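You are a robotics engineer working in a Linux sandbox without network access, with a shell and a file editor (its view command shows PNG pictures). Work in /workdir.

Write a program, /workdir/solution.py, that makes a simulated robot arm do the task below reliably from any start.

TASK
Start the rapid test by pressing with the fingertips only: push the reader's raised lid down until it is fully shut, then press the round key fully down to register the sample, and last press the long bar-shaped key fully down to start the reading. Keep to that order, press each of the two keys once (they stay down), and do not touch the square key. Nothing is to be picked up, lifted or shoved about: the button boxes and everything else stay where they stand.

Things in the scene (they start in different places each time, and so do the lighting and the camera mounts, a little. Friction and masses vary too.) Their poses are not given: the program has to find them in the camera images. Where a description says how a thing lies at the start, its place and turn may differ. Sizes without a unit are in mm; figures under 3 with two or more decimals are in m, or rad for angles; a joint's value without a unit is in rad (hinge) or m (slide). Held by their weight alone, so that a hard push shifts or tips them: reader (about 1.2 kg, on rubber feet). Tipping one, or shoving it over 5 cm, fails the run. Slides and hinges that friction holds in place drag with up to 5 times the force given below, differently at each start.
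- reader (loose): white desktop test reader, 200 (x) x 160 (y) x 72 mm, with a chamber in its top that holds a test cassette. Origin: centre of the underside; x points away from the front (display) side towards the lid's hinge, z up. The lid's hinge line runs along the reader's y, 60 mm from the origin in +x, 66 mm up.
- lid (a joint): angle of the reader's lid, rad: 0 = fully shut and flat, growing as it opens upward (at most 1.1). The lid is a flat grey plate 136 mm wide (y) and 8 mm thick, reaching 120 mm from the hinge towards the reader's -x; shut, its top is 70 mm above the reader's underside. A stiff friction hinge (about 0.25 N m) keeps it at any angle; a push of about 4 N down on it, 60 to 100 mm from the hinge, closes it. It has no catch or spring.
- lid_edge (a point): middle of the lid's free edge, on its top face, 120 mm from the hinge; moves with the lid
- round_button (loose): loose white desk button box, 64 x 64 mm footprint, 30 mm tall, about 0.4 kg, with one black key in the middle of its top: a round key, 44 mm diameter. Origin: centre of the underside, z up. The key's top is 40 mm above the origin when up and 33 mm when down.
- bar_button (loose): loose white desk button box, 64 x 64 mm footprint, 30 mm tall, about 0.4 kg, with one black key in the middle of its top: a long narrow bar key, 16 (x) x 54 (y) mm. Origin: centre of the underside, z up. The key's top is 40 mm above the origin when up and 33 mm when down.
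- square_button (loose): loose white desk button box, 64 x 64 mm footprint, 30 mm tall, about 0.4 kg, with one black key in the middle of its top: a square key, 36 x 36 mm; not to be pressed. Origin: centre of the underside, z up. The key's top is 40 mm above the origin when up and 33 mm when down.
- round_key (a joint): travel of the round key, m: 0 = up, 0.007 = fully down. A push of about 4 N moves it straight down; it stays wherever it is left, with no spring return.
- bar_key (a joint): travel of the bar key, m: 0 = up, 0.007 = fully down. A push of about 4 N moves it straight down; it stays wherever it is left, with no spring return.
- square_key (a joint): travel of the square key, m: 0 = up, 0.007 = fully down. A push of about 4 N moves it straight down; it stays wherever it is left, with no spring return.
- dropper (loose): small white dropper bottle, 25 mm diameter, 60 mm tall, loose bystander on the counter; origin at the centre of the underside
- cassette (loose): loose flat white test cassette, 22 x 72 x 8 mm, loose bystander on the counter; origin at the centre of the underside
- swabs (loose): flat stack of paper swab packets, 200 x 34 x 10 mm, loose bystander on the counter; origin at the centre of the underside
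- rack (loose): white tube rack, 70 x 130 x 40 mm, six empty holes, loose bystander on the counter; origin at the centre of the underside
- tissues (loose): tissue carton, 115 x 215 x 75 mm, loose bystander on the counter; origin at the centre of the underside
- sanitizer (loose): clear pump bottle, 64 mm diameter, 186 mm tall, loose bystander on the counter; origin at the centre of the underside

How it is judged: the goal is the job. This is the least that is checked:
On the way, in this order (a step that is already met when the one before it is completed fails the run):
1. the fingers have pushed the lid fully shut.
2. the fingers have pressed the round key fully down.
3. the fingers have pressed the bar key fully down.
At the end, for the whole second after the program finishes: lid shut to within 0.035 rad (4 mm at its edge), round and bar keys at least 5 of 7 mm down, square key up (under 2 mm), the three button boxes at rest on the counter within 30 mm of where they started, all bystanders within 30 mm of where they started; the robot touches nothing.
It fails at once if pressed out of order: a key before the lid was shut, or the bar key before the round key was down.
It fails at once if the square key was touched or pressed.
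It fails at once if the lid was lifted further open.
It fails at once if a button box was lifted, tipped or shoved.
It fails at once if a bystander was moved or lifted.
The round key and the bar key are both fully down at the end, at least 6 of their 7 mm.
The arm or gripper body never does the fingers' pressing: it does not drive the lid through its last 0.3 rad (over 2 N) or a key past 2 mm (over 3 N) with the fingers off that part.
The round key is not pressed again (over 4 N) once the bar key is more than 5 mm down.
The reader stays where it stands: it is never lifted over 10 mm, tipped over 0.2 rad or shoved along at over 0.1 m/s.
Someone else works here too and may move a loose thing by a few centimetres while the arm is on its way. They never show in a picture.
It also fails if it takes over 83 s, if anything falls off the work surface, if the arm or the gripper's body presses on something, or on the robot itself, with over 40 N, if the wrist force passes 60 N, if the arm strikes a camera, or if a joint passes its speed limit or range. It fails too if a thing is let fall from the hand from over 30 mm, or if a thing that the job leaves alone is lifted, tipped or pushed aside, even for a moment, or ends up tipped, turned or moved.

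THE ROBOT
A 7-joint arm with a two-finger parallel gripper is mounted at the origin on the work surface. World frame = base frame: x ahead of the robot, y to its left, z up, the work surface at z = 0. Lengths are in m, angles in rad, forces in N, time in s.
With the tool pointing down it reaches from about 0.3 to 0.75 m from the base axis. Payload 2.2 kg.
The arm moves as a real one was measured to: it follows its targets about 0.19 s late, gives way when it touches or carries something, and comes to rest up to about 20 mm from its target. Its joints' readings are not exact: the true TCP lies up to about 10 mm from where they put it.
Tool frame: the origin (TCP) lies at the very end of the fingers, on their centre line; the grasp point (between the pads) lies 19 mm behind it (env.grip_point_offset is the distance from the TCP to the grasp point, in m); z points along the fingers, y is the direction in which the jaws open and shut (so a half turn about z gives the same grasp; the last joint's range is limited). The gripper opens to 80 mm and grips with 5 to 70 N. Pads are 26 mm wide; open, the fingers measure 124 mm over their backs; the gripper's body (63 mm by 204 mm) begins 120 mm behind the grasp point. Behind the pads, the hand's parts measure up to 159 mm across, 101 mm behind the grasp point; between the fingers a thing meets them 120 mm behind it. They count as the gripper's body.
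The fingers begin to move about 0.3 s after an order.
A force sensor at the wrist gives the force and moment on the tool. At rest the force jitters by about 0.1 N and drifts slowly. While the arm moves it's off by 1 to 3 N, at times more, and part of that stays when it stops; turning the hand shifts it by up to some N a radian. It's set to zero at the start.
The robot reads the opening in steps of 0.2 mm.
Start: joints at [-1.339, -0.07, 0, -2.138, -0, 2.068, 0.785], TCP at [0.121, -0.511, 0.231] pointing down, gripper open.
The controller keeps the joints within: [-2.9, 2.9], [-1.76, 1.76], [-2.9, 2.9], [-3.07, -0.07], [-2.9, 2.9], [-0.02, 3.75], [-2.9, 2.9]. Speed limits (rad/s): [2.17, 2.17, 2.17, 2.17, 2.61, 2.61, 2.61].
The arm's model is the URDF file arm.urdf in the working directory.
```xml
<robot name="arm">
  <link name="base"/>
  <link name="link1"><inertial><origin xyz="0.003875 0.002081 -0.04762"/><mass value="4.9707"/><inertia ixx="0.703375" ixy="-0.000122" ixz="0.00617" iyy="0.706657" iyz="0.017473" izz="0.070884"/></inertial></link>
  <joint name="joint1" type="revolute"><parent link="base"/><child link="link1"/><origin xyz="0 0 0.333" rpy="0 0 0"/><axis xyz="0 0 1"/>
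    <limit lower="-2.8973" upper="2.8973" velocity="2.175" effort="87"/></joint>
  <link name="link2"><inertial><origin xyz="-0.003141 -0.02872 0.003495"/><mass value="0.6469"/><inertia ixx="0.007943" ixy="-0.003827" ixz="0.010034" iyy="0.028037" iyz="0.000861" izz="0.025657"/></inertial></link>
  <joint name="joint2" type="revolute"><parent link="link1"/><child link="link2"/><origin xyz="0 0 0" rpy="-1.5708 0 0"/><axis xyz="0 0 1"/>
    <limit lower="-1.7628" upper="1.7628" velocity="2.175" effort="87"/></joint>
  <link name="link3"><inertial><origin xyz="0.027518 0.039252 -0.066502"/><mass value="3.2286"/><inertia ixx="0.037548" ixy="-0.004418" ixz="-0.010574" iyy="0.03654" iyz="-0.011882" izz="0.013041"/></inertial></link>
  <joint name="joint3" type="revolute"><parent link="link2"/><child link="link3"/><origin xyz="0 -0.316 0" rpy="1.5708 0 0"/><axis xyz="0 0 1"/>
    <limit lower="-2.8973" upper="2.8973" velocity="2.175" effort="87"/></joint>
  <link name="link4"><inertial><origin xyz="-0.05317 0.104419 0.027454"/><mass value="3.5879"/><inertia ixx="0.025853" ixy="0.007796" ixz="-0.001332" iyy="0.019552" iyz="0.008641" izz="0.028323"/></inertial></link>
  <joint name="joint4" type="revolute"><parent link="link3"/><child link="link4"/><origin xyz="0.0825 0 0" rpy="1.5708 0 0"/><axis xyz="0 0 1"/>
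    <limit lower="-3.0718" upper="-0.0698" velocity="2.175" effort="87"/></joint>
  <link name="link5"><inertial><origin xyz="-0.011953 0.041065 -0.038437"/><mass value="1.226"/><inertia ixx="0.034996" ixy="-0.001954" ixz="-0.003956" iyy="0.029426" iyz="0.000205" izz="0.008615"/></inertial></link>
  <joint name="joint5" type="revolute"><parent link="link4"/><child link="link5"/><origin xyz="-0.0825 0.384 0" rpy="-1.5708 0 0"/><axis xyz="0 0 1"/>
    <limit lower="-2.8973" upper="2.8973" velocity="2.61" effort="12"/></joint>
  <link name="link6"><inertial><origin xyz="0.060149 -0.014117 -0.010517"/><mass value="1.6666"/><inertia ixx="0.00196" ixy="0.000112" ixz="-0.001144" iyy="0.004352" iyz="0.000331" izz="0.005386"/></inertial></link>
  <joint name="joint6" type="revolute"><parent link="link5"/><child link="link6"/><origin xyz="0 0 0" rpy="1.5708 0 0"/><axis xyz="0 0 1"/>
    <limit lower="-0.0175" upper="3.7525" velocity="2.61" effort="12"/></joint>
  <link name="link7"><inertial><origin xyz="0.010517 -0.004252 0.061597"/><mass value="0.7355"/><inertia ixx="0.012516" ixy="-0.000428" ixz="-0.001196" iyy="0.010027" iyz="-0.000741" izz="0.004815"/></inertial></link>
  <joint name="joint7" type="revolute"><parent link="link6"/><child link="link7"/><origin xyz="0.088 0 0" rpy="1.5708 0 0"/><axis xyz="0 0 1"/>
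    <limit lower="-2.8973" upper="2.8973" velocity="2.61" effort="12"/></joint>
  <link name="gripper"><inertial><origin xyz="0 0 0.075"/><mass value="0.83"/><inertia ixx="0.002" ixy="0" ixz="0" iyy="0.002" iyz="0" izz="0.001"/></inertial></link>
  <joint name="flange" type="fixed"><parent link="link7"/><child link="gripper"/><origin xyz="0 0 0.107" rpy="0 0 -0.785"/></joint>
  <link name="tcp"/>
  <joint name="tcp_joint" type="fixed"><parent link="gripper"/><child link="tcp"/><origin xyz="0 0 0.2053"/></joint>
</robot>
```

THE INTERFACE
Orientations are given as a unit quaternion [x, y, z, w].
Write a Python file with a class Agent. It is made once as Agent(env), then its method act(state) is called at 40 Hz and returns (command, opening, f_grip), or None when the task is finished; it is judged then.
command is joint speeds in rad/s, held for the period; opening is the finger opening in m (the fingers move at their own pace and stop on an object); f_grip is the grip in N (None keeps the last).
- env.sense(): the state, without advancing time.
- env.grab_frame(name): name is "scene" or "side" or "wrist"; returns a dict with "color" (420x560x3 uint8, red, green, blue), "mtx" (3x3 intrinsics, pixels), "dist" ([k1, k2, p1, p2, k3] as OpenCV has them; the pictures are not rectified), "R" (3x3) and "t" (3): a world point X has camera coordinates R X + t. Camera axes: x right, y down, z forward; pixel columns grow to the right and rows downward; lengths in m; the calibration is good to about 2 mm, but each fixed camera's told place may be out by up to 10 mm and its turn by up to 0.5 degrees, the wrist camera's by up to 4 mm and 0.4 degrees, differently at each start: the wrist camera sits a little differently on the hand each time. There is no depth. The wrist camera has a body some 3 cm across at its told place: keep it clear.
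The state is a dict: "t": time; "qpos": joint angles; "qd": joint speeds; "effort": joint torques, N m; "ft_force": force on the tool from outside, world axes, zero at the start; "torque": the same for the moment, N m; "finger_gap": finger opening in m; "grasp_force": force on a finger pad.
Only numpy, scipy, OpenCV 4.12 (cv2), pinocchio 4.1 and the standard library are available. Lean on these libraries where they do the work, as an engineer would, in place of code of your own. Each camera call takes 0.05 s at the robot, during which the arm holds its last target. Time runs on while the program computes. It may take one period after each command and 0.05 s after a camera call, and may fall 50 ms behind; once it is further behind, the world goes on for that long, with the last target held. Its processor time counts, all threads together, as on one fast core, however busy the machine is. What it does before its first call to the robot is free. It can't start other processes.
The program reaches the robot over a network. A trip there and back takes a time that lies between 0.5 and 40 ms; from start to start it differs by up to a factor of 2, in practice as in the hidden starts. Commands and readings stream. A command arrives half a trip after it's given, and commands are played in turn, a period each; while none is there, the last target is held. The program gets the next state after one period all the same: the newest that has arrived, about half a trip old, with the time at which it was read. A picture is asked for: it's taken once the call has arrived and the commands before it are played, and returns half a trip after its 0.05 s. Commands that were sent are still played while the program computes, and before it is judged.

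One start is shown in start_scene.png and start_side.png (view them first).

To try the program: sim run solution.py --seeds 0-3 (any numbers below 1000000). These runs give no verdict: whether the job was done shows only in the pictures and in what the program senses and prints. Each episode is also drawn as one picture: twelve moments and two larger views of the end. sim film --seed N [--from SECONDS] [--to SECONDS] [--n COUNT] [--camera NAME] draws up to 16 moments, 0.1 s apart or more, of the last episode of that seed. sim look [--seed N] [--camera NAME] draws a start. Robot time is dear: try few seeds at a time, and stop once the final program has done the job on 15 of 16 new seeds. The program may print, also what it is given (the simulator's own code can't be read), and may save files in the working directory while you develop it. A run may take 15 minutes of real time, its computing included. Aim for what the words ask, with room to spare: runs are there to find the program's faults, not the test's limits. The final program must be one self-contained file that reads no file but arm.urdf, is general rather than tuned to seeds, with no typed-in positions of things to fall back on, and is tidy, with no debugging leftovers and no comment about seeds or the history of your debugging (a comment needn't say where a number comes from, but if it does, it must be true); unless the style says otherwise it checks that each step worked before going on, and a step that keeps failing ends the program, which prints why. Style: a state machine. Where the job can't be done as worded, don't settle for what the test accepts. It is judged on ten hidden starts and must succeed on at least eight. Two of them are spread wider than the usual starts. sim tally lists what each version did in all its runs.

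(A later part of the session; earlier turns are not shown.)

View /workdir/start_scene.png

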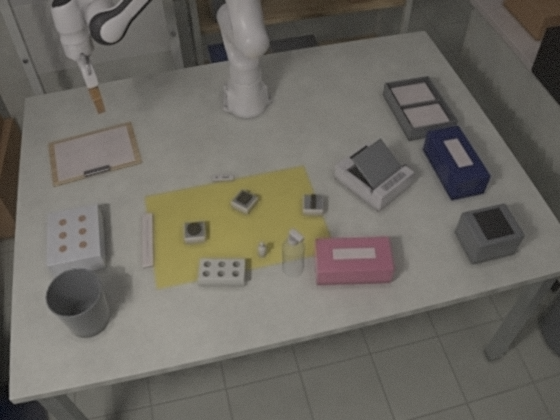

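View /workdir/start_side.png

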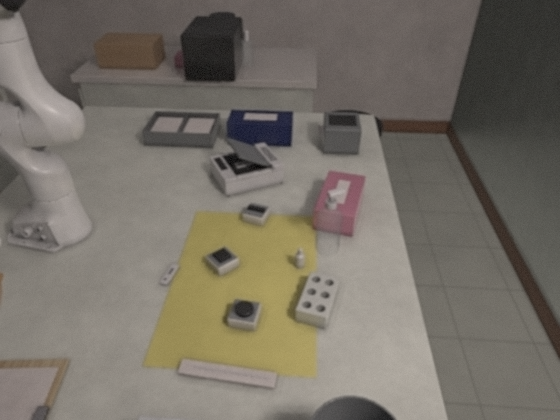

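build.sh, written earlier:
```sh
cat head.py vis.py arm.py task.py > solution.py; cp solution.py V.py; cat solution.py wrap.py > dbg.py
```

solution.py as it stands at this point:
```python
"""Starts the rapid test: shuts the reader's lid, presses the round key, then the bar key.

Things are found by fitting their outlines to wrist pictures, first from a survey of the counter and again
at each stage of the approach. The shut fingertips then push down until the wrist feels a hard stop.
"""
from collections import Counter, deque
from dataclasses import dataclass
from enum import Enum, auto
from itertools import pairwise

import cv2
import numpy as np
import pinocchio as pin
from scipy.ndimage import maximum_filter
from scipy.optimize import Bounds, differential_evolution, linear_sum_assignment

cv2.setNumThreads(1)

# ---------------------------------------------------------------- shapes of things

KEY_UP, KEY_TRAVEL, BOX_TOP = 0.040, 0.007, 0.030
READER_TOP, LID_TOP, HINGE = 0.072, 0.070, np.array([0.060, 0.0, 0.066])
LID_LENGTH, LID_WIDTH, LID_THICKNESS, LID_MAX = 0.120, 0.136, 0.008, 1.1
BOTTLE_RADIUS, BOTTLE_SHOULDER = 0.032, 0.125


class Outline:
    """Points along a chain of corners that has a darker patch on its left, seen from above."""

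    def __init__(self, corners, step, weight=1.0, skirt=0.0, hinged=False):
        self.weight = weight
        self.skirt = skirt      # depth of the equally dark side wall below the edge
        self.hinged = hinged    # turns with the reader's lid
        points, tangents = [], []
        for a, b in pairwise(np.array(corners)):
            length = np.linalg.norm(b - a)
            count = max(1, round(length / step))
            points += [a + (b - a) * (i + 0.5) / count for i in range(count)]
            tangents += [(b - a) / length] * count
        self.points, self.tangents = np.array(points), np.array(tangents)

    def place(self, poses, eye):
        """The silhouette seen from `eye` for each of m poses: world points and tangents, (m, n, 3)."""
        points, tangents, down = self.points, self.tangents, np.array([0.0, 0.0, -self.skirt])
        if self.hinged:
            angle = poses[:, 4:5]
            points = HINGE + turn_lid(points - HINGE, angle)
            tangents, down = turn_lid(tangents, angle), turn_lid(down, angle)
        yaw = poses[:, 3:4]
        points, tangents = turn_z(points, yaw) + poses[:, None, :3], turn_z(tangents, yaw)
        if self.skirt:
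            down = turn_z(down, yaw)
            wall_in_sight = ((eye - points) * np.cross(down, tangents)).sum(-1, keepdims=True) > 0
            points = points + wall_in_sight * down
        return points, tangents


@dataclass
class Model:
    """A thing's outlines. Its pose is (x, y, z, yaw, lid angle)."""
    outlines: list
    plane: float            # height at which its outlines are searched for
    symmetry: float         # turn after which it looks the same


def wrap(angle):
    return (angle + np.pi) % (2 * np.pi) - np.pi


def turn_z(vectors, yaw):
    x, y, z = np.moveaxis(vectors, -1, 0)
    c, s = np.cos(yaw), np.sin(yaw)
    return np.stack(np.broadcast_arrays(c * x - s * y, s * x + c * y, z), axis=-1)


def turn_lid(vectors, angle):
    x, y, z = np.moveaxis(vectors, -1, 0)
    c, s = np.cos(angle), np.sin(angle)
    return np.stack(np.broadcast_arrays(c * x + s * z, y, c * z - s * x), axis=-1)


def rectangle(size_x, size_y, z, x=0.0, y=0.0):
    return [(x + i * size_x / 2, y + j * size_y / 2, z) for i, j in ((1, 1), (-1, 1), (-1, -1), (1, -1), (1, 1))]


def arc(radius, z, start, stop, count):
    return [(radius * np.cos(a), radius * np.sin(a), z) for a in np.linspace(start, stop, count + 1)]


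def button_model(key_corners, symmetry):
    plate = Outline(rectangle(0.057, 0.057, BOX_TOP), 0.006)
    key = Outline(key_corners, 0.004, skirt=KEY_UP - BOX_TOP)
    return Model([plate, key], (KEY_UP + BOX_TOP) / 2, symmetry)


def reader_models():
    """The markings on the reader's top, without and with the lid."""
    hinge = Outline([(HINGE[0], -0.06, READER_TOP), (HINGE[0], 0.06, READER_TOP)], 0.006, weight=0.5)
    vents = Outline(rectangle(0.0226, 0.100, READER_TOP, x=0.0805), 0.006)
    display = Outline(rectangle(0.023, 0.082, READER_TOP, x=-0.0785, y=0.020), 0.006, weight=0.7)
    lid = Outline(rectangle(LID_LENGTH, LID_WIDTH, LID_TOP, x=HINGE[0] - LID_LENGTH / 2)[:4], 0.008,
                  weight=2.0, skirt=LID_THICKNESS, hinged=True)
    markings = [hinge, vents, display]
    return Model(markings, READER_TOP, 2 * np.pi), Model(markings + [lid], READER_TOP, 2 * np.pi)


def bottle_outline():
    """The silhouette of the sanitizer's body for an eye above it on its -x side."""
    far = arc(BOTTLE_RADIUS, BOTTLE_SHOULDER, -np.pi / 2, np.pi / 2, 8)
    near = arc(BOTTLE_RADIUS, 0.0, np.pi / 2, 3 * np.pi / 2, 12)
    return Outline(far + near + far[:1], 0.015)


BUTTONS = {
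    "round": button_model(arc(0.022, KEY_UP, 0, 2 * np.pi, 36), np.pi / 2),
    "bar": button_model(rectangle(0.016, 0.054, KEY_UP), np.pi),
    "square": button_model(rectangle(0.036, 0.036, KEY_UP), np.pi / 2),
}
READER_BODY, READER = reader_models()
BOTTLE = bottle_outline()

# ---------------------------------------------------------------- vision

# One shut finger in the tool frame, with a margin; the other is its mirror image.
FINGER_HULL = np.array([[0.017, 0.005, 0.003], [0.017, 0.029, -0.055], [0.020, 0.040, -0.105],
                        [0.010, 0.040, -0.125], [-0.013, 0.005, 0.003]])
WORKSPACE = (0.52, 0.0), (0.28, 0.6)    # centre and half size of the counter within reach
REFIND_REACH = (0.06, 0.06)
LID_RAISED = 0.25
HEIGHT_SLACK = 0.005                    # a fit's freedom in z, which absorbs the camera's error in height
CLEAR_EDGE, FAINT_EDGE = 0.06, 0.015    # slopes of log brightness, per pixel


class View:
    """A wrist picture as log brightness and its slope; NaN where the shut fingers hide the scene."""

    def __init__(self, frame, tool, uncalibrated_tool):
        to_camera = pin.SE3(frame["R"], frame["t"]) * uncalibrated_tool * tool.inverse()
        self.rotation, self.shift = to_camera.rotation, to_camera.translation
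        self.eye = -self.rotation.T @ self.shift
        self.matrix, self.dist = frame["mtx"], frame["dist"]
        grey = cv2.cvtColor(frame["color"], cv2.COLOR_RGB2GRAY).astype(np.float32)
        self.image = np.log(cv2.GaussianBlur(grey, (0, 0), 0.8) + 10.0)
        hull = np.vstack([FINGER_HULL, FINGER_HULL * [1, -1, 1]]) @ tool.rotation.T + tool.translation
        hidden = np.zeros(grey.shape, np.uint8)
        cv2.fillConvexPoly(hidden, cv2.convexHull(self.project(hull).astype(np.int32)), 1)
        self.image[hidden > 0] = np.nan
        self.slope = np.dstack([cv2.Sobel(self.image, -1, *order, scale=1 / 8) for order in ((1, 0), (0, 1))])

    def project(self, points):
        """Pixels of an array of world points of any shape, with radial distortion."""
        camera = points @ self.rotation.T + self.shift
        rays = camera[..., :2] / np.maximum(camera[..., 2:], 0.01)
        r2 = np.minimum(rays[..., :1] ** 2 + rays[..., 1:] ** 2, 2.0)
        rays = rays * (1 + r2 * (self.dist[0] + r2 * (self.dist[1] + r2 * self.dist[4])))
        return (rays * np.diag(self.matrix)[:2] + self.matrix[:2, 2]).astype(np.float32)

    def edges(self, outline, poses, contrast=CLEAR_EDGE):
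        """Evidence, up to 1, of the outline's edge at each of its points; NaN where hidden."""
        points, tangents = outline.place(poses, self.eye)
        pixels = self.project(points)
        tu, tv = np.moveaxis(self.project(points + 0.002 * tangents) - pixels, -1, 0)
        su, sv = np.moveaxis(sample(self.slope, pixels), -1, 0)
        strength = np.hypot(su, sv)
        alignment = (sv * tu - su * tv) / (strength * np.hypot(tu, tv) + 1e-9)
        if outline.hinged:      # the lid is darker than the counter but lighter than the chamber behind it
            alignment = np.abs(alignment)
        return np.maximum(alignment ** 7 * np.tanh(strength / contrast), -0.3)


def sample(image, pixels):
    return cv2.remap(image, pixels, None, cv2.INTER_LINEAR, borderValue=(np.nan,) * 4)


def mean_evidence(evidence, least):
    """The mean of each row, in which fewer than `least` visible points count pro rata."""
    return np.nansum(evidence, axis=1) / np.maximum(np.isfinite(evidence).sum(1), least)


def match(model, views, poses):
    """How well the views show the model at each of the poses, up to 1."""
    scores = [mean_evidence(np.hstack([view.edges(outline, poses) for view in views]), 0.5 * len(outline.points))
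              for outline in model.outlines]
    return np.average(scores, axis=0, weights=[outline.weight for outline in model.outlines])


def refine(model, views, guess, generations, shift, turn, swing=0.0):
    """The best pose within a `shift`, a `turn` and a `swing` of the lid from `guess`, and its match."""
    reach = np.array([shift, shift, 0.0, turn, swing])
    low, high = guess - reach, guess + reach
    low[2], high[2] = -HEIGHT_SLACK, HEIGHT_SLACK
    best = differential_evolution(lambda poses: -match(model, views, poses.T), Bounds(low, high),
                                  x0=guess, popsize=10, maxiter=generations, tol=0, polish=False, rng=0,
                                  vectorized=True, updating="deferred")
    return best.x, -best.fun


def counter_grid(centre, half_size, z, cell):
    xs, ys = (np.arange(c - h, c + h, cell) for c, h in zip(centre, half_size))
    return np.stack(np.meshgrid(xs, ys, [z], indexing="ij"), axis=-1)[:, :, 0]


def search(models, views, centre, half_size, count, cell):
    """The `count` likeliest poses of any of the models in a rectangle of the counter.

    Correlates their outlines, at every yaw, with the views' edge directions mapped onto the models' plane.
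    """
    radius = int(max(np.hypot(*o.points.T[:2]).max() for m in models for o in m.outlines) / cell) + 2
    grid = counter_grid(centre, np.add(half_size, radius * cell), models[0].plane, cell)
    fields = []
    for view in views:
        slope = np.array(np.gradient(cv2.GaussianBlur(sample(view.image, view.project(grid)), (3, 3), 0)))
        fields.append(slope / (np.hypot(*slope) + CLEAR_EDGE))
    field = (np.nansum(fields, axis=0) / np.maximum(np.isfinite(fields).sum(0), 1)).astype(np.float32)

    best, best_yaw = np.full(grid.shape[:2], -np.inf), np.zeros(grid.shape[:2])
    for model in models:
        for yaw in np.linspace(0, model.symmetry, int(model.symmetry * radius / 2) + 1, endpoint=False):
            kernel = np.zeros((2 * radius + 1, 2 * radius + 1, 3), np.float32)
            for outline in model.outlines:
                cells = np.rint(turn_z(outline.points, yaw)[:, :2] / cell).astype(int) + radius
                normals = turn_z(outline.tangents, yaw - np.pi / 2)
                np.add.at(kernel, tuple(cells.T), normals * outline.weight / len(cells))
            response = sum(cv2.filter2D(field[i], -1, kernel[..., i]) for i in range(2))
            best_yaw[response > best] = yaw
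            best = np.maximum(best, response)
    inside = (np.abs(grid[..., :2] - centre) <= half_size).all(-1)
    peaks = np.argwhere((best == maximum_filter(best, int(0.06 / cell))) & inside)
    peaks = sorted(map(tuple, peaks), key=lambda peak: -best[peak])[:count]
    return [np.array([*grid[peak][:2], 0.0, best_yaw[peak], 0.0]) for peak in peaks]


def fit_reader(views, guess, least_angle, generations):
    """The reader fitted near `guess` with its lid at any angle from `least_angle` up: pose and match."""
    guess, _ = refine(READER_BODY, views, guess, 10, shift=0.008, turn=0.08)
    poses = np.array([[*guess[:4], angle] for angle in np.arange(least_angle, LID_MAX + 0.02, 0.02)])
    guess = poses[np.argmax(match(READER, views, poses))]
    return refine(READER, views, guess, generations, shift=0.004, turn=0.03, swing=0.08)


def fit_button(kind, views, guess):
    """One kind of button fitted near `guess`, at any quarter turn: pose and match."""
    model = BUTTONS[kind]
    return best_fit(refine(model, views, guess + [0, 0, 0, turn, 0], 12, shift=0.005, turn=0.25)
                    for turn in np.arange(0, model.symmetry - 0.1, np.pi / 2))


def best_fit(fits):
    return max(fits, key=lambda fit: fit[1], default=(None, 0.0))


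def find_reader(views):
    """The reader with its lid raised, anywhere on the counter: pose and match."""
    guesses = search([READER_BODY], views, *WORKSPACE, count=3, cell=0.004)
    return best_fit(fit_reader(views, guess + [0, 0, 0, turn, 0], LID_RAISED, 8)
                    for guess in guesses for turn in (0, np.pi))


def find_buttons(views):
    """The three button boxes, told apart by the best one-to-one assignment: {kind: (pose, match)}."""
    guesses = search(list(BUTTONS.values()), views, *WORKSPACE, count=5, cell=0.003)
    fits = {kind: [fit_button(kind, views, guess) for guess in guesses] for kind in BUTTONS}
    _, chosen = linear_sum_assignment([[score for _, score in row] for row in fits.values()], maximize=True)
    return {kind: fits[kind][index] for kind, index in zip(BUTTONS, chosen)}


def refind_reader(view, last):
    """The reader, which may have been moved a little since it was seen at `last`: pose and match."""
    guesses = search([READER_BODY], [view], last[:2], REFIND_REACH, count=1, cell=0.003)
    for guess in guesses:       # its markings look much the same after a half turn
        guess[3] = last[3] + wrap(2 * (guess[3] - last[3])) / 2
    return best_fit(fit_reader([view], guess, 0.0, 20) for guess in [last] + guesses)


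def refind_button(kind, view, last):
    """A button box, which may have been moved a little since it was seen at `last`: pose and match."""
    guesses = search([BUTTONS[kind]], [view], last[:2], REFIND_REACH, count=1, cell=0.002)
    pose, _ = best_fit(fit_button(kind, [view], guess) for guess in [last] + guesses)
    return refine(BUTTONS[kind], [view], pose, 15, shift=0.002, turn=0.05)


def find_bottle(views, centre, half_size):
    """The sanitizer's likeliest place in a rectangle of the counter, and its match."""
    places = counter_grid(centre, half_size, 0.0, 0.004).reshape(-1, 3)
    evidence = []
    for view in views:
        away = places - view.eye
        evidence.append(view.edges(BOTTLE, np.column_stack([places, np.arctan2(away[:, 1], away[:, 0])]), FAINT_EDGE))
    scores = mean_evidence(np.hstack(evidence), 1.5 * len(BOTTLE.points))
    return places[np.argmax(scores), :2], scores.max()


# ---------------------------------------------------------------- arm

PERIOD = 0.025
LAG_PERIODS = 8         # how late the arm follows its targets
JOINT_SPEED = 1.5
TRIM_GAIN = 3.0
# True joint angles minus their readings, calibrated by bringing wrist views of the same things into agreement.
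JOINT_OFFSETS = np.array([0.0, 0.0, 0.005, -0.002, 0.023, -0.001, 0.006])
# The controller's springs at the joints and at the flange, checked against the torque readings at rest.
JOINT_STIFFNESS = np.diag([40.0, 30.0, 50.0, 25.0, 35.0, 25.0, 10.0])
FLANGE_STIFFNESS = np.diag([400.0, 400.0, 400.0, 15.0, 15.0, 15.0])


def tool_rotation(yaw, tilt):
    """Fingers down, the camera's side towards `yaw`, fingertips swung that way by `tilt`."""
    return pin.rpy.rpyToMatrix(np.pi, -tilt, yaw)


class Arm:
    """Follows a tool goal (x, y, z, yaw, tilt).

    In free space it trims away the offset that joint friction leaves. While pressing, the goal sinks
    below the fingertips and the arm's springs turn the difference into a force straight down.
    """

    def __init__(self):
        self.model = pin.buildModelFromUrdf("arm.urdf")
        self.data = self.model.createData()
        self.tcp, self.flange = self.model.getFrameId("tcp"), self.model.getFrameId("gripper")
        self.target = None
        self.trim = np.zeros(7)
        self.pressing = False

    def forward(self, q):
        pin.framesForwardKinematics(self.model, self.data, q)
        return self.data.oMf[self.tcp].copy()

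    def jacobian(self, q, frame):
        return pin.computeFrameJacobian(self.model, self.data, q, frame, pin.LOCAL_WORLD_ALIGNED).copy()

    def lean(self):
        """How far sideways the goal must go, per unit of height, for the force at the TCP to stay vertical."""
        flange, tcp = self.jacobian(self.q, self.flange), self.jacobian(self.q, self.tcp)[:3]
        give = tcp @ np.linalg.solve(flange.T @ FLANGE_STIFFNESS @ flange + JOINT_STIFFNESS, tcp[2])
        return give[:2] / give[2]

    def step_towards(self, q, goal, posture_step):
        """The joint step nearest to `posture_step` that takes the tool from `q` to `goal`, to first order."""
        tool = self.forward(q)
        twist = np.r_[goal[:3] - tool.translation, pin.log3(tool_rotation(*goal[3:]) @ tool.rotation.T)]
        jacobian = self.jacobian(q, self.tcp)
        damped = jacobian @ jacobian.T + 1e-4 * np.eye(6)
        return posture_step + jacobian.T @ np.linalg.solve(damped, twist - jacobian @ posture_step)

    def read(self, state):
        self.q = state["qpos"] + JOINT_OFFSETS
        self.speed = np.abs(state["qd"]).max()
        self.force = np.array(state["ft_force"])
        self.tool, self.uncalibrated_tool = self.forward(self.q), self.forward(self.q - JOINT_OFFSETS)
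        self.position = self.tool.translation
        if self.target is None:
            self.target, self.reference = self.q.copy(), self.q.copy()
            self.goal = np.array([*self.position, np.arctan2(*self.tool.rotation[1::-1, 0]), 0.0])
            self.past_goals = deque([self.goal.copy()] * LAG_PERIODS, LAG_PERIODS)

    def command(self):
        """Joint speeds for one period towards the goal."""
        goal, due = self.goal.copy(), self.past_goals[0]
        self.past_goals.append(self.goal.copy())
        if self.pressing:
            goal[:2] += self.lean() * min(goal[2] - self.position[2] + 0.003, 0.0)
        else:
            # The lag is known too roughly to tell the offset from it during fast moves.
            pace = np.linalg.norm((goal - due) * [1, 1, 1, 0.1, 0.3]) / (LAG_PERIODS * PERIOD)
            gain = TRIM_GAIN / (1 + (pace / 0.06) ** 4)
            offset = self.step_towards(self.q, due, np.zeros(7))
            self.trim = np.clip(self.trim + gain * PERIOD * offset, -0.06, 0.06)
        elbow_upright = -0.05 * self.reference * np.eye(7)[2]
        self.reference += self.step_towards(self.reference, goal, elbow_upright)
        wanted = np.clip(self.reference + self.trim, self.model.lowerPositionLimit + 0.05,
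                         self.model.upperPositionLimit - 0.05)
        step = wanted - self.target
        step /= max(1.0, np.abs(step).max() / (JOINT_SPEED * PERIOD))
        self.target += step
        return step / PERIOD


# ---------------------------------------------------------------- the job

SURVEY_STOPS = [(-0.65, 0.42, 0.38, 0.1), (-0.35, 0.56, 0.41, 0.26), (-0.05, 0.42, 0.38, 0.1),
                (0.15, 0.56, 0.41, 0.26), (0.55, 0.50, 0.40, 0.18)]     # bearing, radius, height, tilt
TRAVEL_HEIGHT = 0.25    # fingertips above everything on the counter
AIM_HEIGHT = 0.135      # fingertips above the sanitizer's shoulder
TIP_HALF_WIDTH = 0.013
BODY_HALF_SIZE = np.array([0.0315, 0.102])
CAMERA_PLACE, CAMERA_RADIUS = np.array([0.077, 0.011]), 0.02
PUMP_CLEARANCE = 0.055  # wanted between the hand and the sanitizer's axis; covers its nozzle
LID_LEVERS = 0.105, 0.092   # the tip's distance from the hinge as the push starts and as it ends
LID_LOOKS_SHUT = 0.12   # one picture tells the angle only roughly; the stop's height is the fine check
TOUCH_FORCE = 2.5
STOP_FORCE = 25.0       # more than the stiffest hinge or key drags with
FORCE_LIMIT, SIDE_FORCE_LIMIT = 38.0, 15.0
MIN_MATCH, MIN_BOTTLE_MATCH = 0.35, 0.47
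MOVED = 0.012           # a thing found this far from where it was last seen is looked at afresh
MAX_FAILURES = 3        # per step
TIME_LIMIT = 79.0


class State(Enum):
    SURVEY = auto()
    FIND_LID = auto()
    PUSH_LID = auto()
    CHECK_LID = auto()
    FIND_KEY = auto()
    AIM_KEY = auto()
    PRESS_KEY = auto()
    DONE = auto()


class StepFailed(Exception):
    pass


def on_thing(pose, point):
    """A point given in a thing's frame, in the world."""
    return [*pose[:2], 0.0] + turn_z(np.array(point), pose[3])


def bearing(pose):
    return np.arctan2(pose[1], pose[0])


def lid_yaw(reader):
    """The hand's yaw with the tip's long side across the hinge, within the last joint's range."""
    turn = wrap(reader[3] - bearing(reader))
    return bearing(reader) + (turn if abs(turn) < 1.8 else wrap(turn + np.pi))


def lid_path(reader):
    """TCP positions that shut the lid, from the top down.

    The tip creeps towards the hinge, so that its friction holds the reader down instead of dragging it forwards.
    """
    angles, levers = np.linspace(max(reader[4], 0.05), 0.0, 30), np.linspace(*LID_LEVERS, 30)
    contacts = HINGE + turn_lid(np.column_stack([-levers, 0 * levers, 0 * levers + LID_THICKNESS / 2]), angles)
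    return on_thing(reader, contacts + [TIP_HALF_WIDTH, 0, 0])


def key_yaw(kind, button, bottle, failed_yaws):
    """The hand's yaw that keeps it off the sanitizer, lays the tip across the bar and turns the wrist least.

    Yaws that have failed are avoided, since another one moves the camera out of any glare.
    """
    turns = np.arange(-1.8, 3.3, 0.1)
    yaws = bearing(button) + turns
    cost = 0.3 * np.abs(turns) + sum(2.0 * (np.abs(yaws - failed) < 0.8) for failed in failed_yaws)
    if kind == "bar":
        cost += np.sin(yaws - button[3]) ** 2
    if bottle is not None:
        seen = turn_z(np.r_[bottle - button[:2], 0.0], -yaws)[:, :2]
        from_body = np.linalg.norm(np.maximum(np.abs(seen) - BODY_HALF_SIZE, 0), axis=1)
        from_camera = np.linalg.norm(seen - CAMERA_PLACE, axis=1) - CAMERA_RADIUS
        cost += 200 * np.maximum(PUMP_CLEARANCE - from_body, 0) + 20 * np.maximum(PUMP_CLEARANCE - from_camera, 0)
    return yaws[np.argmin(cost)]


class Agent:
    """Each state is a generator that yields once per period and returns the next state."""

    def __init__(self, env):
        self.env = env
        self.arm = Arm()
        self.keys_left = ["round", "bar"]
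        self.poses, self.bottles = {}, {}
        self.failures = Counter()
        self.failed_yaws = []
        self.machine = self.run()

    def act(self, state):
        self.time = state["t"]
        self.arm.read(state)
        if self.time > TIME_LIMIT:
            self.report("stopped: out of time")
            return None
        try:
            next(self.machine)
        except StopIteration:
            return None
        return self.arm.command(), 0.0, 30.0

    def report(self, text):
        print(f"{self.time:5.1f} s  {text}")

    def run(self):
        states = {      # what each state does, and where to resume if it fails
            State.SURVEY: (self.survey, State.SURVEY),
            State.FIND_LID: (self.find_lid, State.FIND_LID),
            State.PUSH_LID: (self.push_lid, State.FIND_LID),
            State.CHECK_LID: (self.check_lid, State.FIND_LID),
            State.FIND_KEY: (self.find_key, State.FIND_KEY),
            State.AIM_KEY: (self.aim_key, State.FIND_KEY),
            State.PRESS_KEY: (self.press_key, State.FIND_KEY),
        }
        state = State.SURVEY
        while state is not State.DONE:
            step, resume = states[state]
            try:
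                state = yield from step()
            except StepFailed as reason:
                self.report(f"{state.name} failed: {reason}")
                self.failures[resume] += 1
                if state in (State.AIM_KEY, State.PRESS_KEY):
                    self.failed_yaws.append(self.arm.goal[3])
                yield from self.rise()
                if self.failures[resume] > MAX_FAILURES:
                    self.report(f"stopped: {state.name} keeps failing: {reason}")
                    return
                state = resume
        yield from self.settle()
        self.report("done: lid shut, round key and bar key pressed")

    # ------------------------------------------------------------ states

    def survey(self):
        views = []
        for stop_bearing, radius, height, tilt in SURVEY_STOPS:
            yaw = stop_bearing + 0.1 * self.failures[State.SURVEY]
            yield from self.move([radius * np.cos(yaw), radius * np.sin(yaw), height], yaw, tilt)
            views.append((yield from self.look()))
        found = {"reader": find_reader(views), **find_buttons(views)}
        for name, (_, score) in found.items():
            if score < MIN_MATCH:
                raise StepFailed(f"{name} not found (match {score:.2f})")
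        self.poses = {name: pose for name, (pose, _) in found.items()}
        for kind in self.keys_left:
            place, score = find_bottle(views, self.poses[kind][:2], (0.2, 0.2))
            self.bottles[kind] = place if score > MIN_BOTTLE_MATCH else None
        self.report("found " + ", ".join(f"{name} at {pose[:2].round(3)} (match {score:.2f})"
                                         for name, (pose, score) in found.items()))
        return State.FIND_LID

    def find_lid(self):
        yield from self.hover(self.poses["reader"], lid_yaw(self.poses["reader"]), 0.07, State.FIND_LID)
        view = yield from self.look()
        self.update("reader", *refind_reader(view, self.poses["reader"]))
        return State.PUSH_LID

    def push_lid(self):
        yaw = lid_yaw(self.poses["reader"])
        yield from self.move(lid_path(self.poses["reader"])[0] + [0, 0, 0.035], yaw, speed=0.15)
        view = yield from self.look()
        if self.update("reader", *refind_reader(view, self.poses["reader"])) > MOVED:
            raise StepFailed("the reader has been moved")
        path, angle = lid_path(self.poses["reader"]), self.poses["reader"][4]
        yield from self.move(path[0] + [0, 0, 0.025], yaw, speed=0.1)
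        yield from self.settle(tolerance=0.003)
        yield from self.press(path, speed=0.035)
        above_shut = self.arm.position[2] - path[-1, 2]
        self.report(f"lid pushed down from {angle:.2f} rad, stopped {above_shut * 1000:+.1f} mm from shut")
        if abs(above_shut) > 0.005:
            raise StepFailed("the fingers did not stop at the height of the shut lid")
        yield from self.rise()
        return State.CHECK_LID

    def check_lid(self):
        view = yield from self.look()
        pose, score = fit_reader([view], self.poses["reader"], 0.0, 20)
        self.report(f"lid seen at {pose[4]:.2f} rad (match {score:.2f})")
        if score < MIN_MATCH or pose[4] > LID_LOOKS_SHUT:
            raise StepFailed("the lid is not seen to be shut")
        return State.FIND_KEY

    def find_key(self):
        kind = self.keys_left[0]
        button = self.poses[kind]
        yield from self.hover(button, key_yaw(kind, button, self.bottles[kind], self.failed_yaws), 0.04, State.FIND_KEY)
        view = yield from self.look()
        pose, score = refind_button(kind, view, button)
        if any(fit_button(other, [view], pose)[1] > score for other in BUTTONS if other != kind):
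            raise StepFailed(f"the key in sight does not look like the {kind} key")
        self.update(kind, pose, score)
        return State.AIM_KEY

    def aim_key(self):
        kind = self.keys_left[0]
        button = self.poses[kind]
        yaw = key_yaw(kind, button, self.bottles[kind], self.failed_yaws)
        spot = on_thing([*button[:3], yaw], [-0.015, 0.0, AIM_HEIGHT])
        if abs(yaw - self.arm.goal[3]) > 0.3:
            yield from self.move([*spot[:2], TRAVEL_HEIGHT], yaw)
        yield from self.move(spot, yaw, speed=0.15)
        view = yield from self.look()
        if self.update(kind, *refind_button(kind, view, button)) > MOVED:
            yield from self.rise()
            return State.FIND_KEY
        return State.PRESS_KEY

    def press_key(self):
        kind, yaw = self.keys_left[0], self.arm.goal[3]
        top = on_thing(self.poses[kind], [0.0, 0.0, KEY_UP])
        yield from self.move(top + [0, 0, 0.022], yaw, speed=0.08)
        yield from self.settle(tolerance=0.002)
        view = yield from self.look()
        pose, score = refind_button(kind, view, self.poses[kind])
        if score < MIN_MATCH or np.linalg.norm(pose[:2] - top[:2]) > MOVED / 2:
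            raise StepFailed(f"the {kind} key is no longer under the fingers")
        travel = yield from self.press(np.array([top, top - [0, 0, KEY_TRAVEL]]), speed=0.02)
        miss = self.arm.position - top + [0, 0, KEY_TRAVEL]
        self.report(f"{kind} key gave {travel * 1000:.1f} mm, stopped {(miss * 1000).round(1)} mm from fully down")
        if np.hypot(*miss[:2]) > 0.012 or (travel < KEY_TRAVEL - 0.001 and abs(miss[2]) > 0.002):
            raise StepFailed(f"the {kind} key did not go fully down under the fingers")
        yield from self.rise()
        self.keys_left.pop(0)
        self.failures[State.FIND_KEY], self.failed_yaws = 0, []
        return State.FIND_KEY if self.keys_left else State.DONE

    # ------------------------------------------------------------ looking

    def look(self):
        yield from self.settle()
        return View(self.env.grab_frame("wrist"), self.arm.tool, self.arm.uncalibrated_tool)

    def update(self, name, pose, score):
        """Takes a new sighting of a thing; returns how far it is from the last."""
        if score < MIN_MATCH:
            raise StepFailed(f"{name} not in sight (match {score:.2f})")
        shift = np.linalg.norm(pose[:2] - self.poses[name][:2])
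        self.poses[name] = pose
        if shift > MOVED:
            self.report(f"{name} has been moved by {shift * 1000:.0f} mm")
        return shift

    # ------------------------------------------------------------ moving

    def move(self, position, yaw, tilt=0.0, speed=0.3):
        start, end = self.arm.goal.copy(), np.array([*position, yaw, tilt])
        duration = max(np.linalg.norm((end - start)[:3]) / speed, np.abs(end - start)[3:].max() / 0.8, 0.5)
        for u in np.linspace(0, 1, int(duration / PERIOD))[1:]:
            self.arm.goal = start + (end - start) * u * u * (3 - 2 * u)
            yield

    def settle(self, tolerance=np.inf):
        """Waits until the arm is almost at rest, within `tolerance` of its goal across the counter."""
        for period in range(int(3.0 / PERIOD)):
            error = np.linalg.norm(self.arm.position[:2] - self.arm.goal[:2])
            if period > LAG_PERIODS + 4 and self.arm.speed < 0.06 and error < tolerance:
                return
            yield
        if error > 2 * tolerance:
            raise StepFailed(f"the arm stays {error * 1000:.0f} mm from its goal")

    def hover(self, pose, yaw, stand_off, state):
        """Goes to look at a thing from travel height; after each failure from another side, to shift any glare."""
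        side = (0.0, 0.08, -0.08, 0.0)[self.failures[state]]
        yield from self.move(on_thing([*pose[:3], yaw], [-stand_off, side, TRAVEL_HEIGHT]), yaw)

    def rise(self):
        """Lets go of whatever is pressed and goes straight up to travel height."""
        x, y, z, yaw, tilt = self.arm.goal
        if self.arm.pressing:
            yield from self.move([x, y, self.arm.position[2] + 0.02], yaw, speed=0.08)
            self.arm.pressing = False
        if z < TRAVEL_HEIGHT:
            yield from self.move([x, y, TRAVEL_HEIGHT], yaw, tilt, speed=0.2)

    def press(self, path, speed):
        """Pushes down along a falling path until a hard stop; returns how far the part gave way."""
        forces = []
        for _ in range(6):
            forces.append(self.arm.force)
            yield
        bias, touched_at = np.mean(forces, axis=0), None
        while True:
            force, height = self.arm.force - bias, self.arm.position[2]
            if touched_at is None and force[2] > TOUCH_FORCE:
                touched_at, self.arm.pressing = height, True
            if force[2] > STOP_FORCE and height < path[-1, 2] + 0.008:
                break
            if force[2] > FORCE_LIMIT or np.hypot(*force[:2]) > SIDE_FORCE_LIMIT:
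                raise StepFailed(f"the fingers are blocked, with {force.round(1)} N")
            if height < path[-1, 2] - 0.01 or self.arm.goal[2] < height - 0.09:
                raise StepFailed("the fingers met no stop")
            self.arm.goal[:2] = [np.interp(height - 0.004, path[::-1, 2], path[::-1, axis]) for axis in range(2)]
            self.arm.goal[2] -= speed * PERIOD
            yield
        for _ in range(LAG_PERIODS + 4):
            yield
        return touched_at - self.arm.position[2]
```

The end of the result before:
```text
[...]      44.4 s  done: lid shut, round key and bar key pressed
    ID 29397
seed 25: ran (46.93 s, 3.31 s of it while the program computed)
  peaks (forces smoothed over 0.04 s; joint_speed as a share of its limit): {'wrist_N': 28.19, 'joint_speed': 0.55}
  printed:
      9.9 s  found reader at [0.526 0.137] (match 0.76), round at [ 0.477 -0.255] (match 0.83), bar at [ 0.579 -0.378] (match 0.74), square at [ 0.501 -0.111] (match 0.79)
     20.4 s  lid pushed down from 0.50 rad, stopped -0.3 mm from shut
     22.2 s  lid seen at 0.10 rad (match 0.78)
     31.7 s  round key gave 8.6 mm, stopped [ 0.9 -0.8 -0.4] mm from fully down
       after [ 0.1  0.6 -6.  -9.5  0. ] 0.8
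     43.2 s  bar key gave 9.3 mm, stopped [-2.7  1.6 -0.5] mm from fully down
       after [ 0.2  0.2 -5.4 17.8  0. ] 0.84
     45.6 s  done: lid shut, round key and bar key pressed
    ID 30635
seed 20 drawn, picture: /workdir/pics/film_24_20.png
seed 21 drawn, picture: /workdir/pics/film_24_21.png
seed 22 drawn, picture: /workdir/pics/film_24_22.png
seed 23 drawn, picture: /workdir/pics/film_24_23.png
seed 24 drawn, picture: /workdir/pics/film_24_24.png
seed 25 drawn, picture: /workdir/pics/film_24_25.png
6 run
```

```bash
cd /workdir; sed -i 's/LID_LOOKS_SHUT = 0.12  /LID_LOOKS_SHUT = 0.2   /' task.py; python3 - <<'E'
s=open('task.py').read()
s=s.replace('''        yield from self.hover(button, key_yaw(kind, button, self.bottles[kind], self.failed_yaws), 0.04, State.FIND_KEY)
''','''        yaw = key_yaw(kind, button, self.bottles[kind], self.failed_yaws)
        yield from self.hover(button, yaw, 0.04, State.FIND_KEY)
''')
s=s.replace('''        """Pushes down along a falling path until a hard stop; returns how far the part gave way."""''','''        """Pushes down along a falling path until a hard stop; returns how far the tip sank after it touched."""''')
open('task.py','w').write(s)
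E
sh build.sh; (cat solution.py; cat <<'E'

_A=Agent
class Agent(_A):
    n=Counter()
    def survey(s):
        r=yield from super().survey()
        s.poses['round'][:2]+=[.03,-.03]; s.poses['bar'][:2]+=[-.02,.035]; return r
    def check_lid(s):
        r=yield from super().check_lid(); s.n['l']+=1
        if s.n['l']==1: raise StepFailed('injected')
        return r
    def press_key(s):
        s.n[s.keys_left[0]]+=1
        if s.keys_left[0]=='round' and s.n['round']==1: s.poses['round'][:2]+=[.0,.02]
        return (yield from super().press_key())
E
) > fault.py; sim run fault.py --seeds 5 | cut -c1-200
```

```bash
cd /workdir; sim film --seed 5 --from 30 --to 56 --n 12 --camera side
```

```text
seed 5: ran (65.52 s, 3.39 s of it while the program computed)
  peaks (forces smoothed over 0.04 s; joint_speed as a share of its limit): {'wrist_N': 28.06, 'joint_speed': 0.55}
  printed:
      9.9 s  found reader at [0.573 0.205] (match 0.84), round at [0.688 0.026] (match 0.85), bar at [ 0.478 -0.199] (match 0.71), square at [ 0.642 -0.106] (match 0.78)
     20.0 s  lid pushed down from 0.53 rad, stopped -0.1 mm from shut
     21.9 s  lid seen at 0.04 rad (match 0.80)
     21.9 s  CHECK_LID failed: injected
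     28.2 s  lid pushed down from 0.02 rad, stopped -0.2 mm from shut
     30.1 s  lid seen at -0.01 rad (match 0.80)
     33.4 s  round has been moved by 49 mm
     39.2 s  PRESS_KEY failed: the round key is no longer under the fingers
     42.7 s  round has been moved by 16 mm
     50.7 s  round key gave 8.7 mm, stopped [-2.3 -0.   0.1] mm from fully down
     55.4 s  bar has been moved by 41 mm
     62.2 s  bar key gave 8.8 mm, stopped [-1.8  0.7 -1. ] mm from fully down
     64.2 s  done: lid shut, round key and bar key pressed
seed 5 drawn, picture: /workdir/pics/film_25_5.png
1 run
```

```text
picture: /workdir/pics/part_0_5.png
```

View /workdir/pics/part_0_5.png

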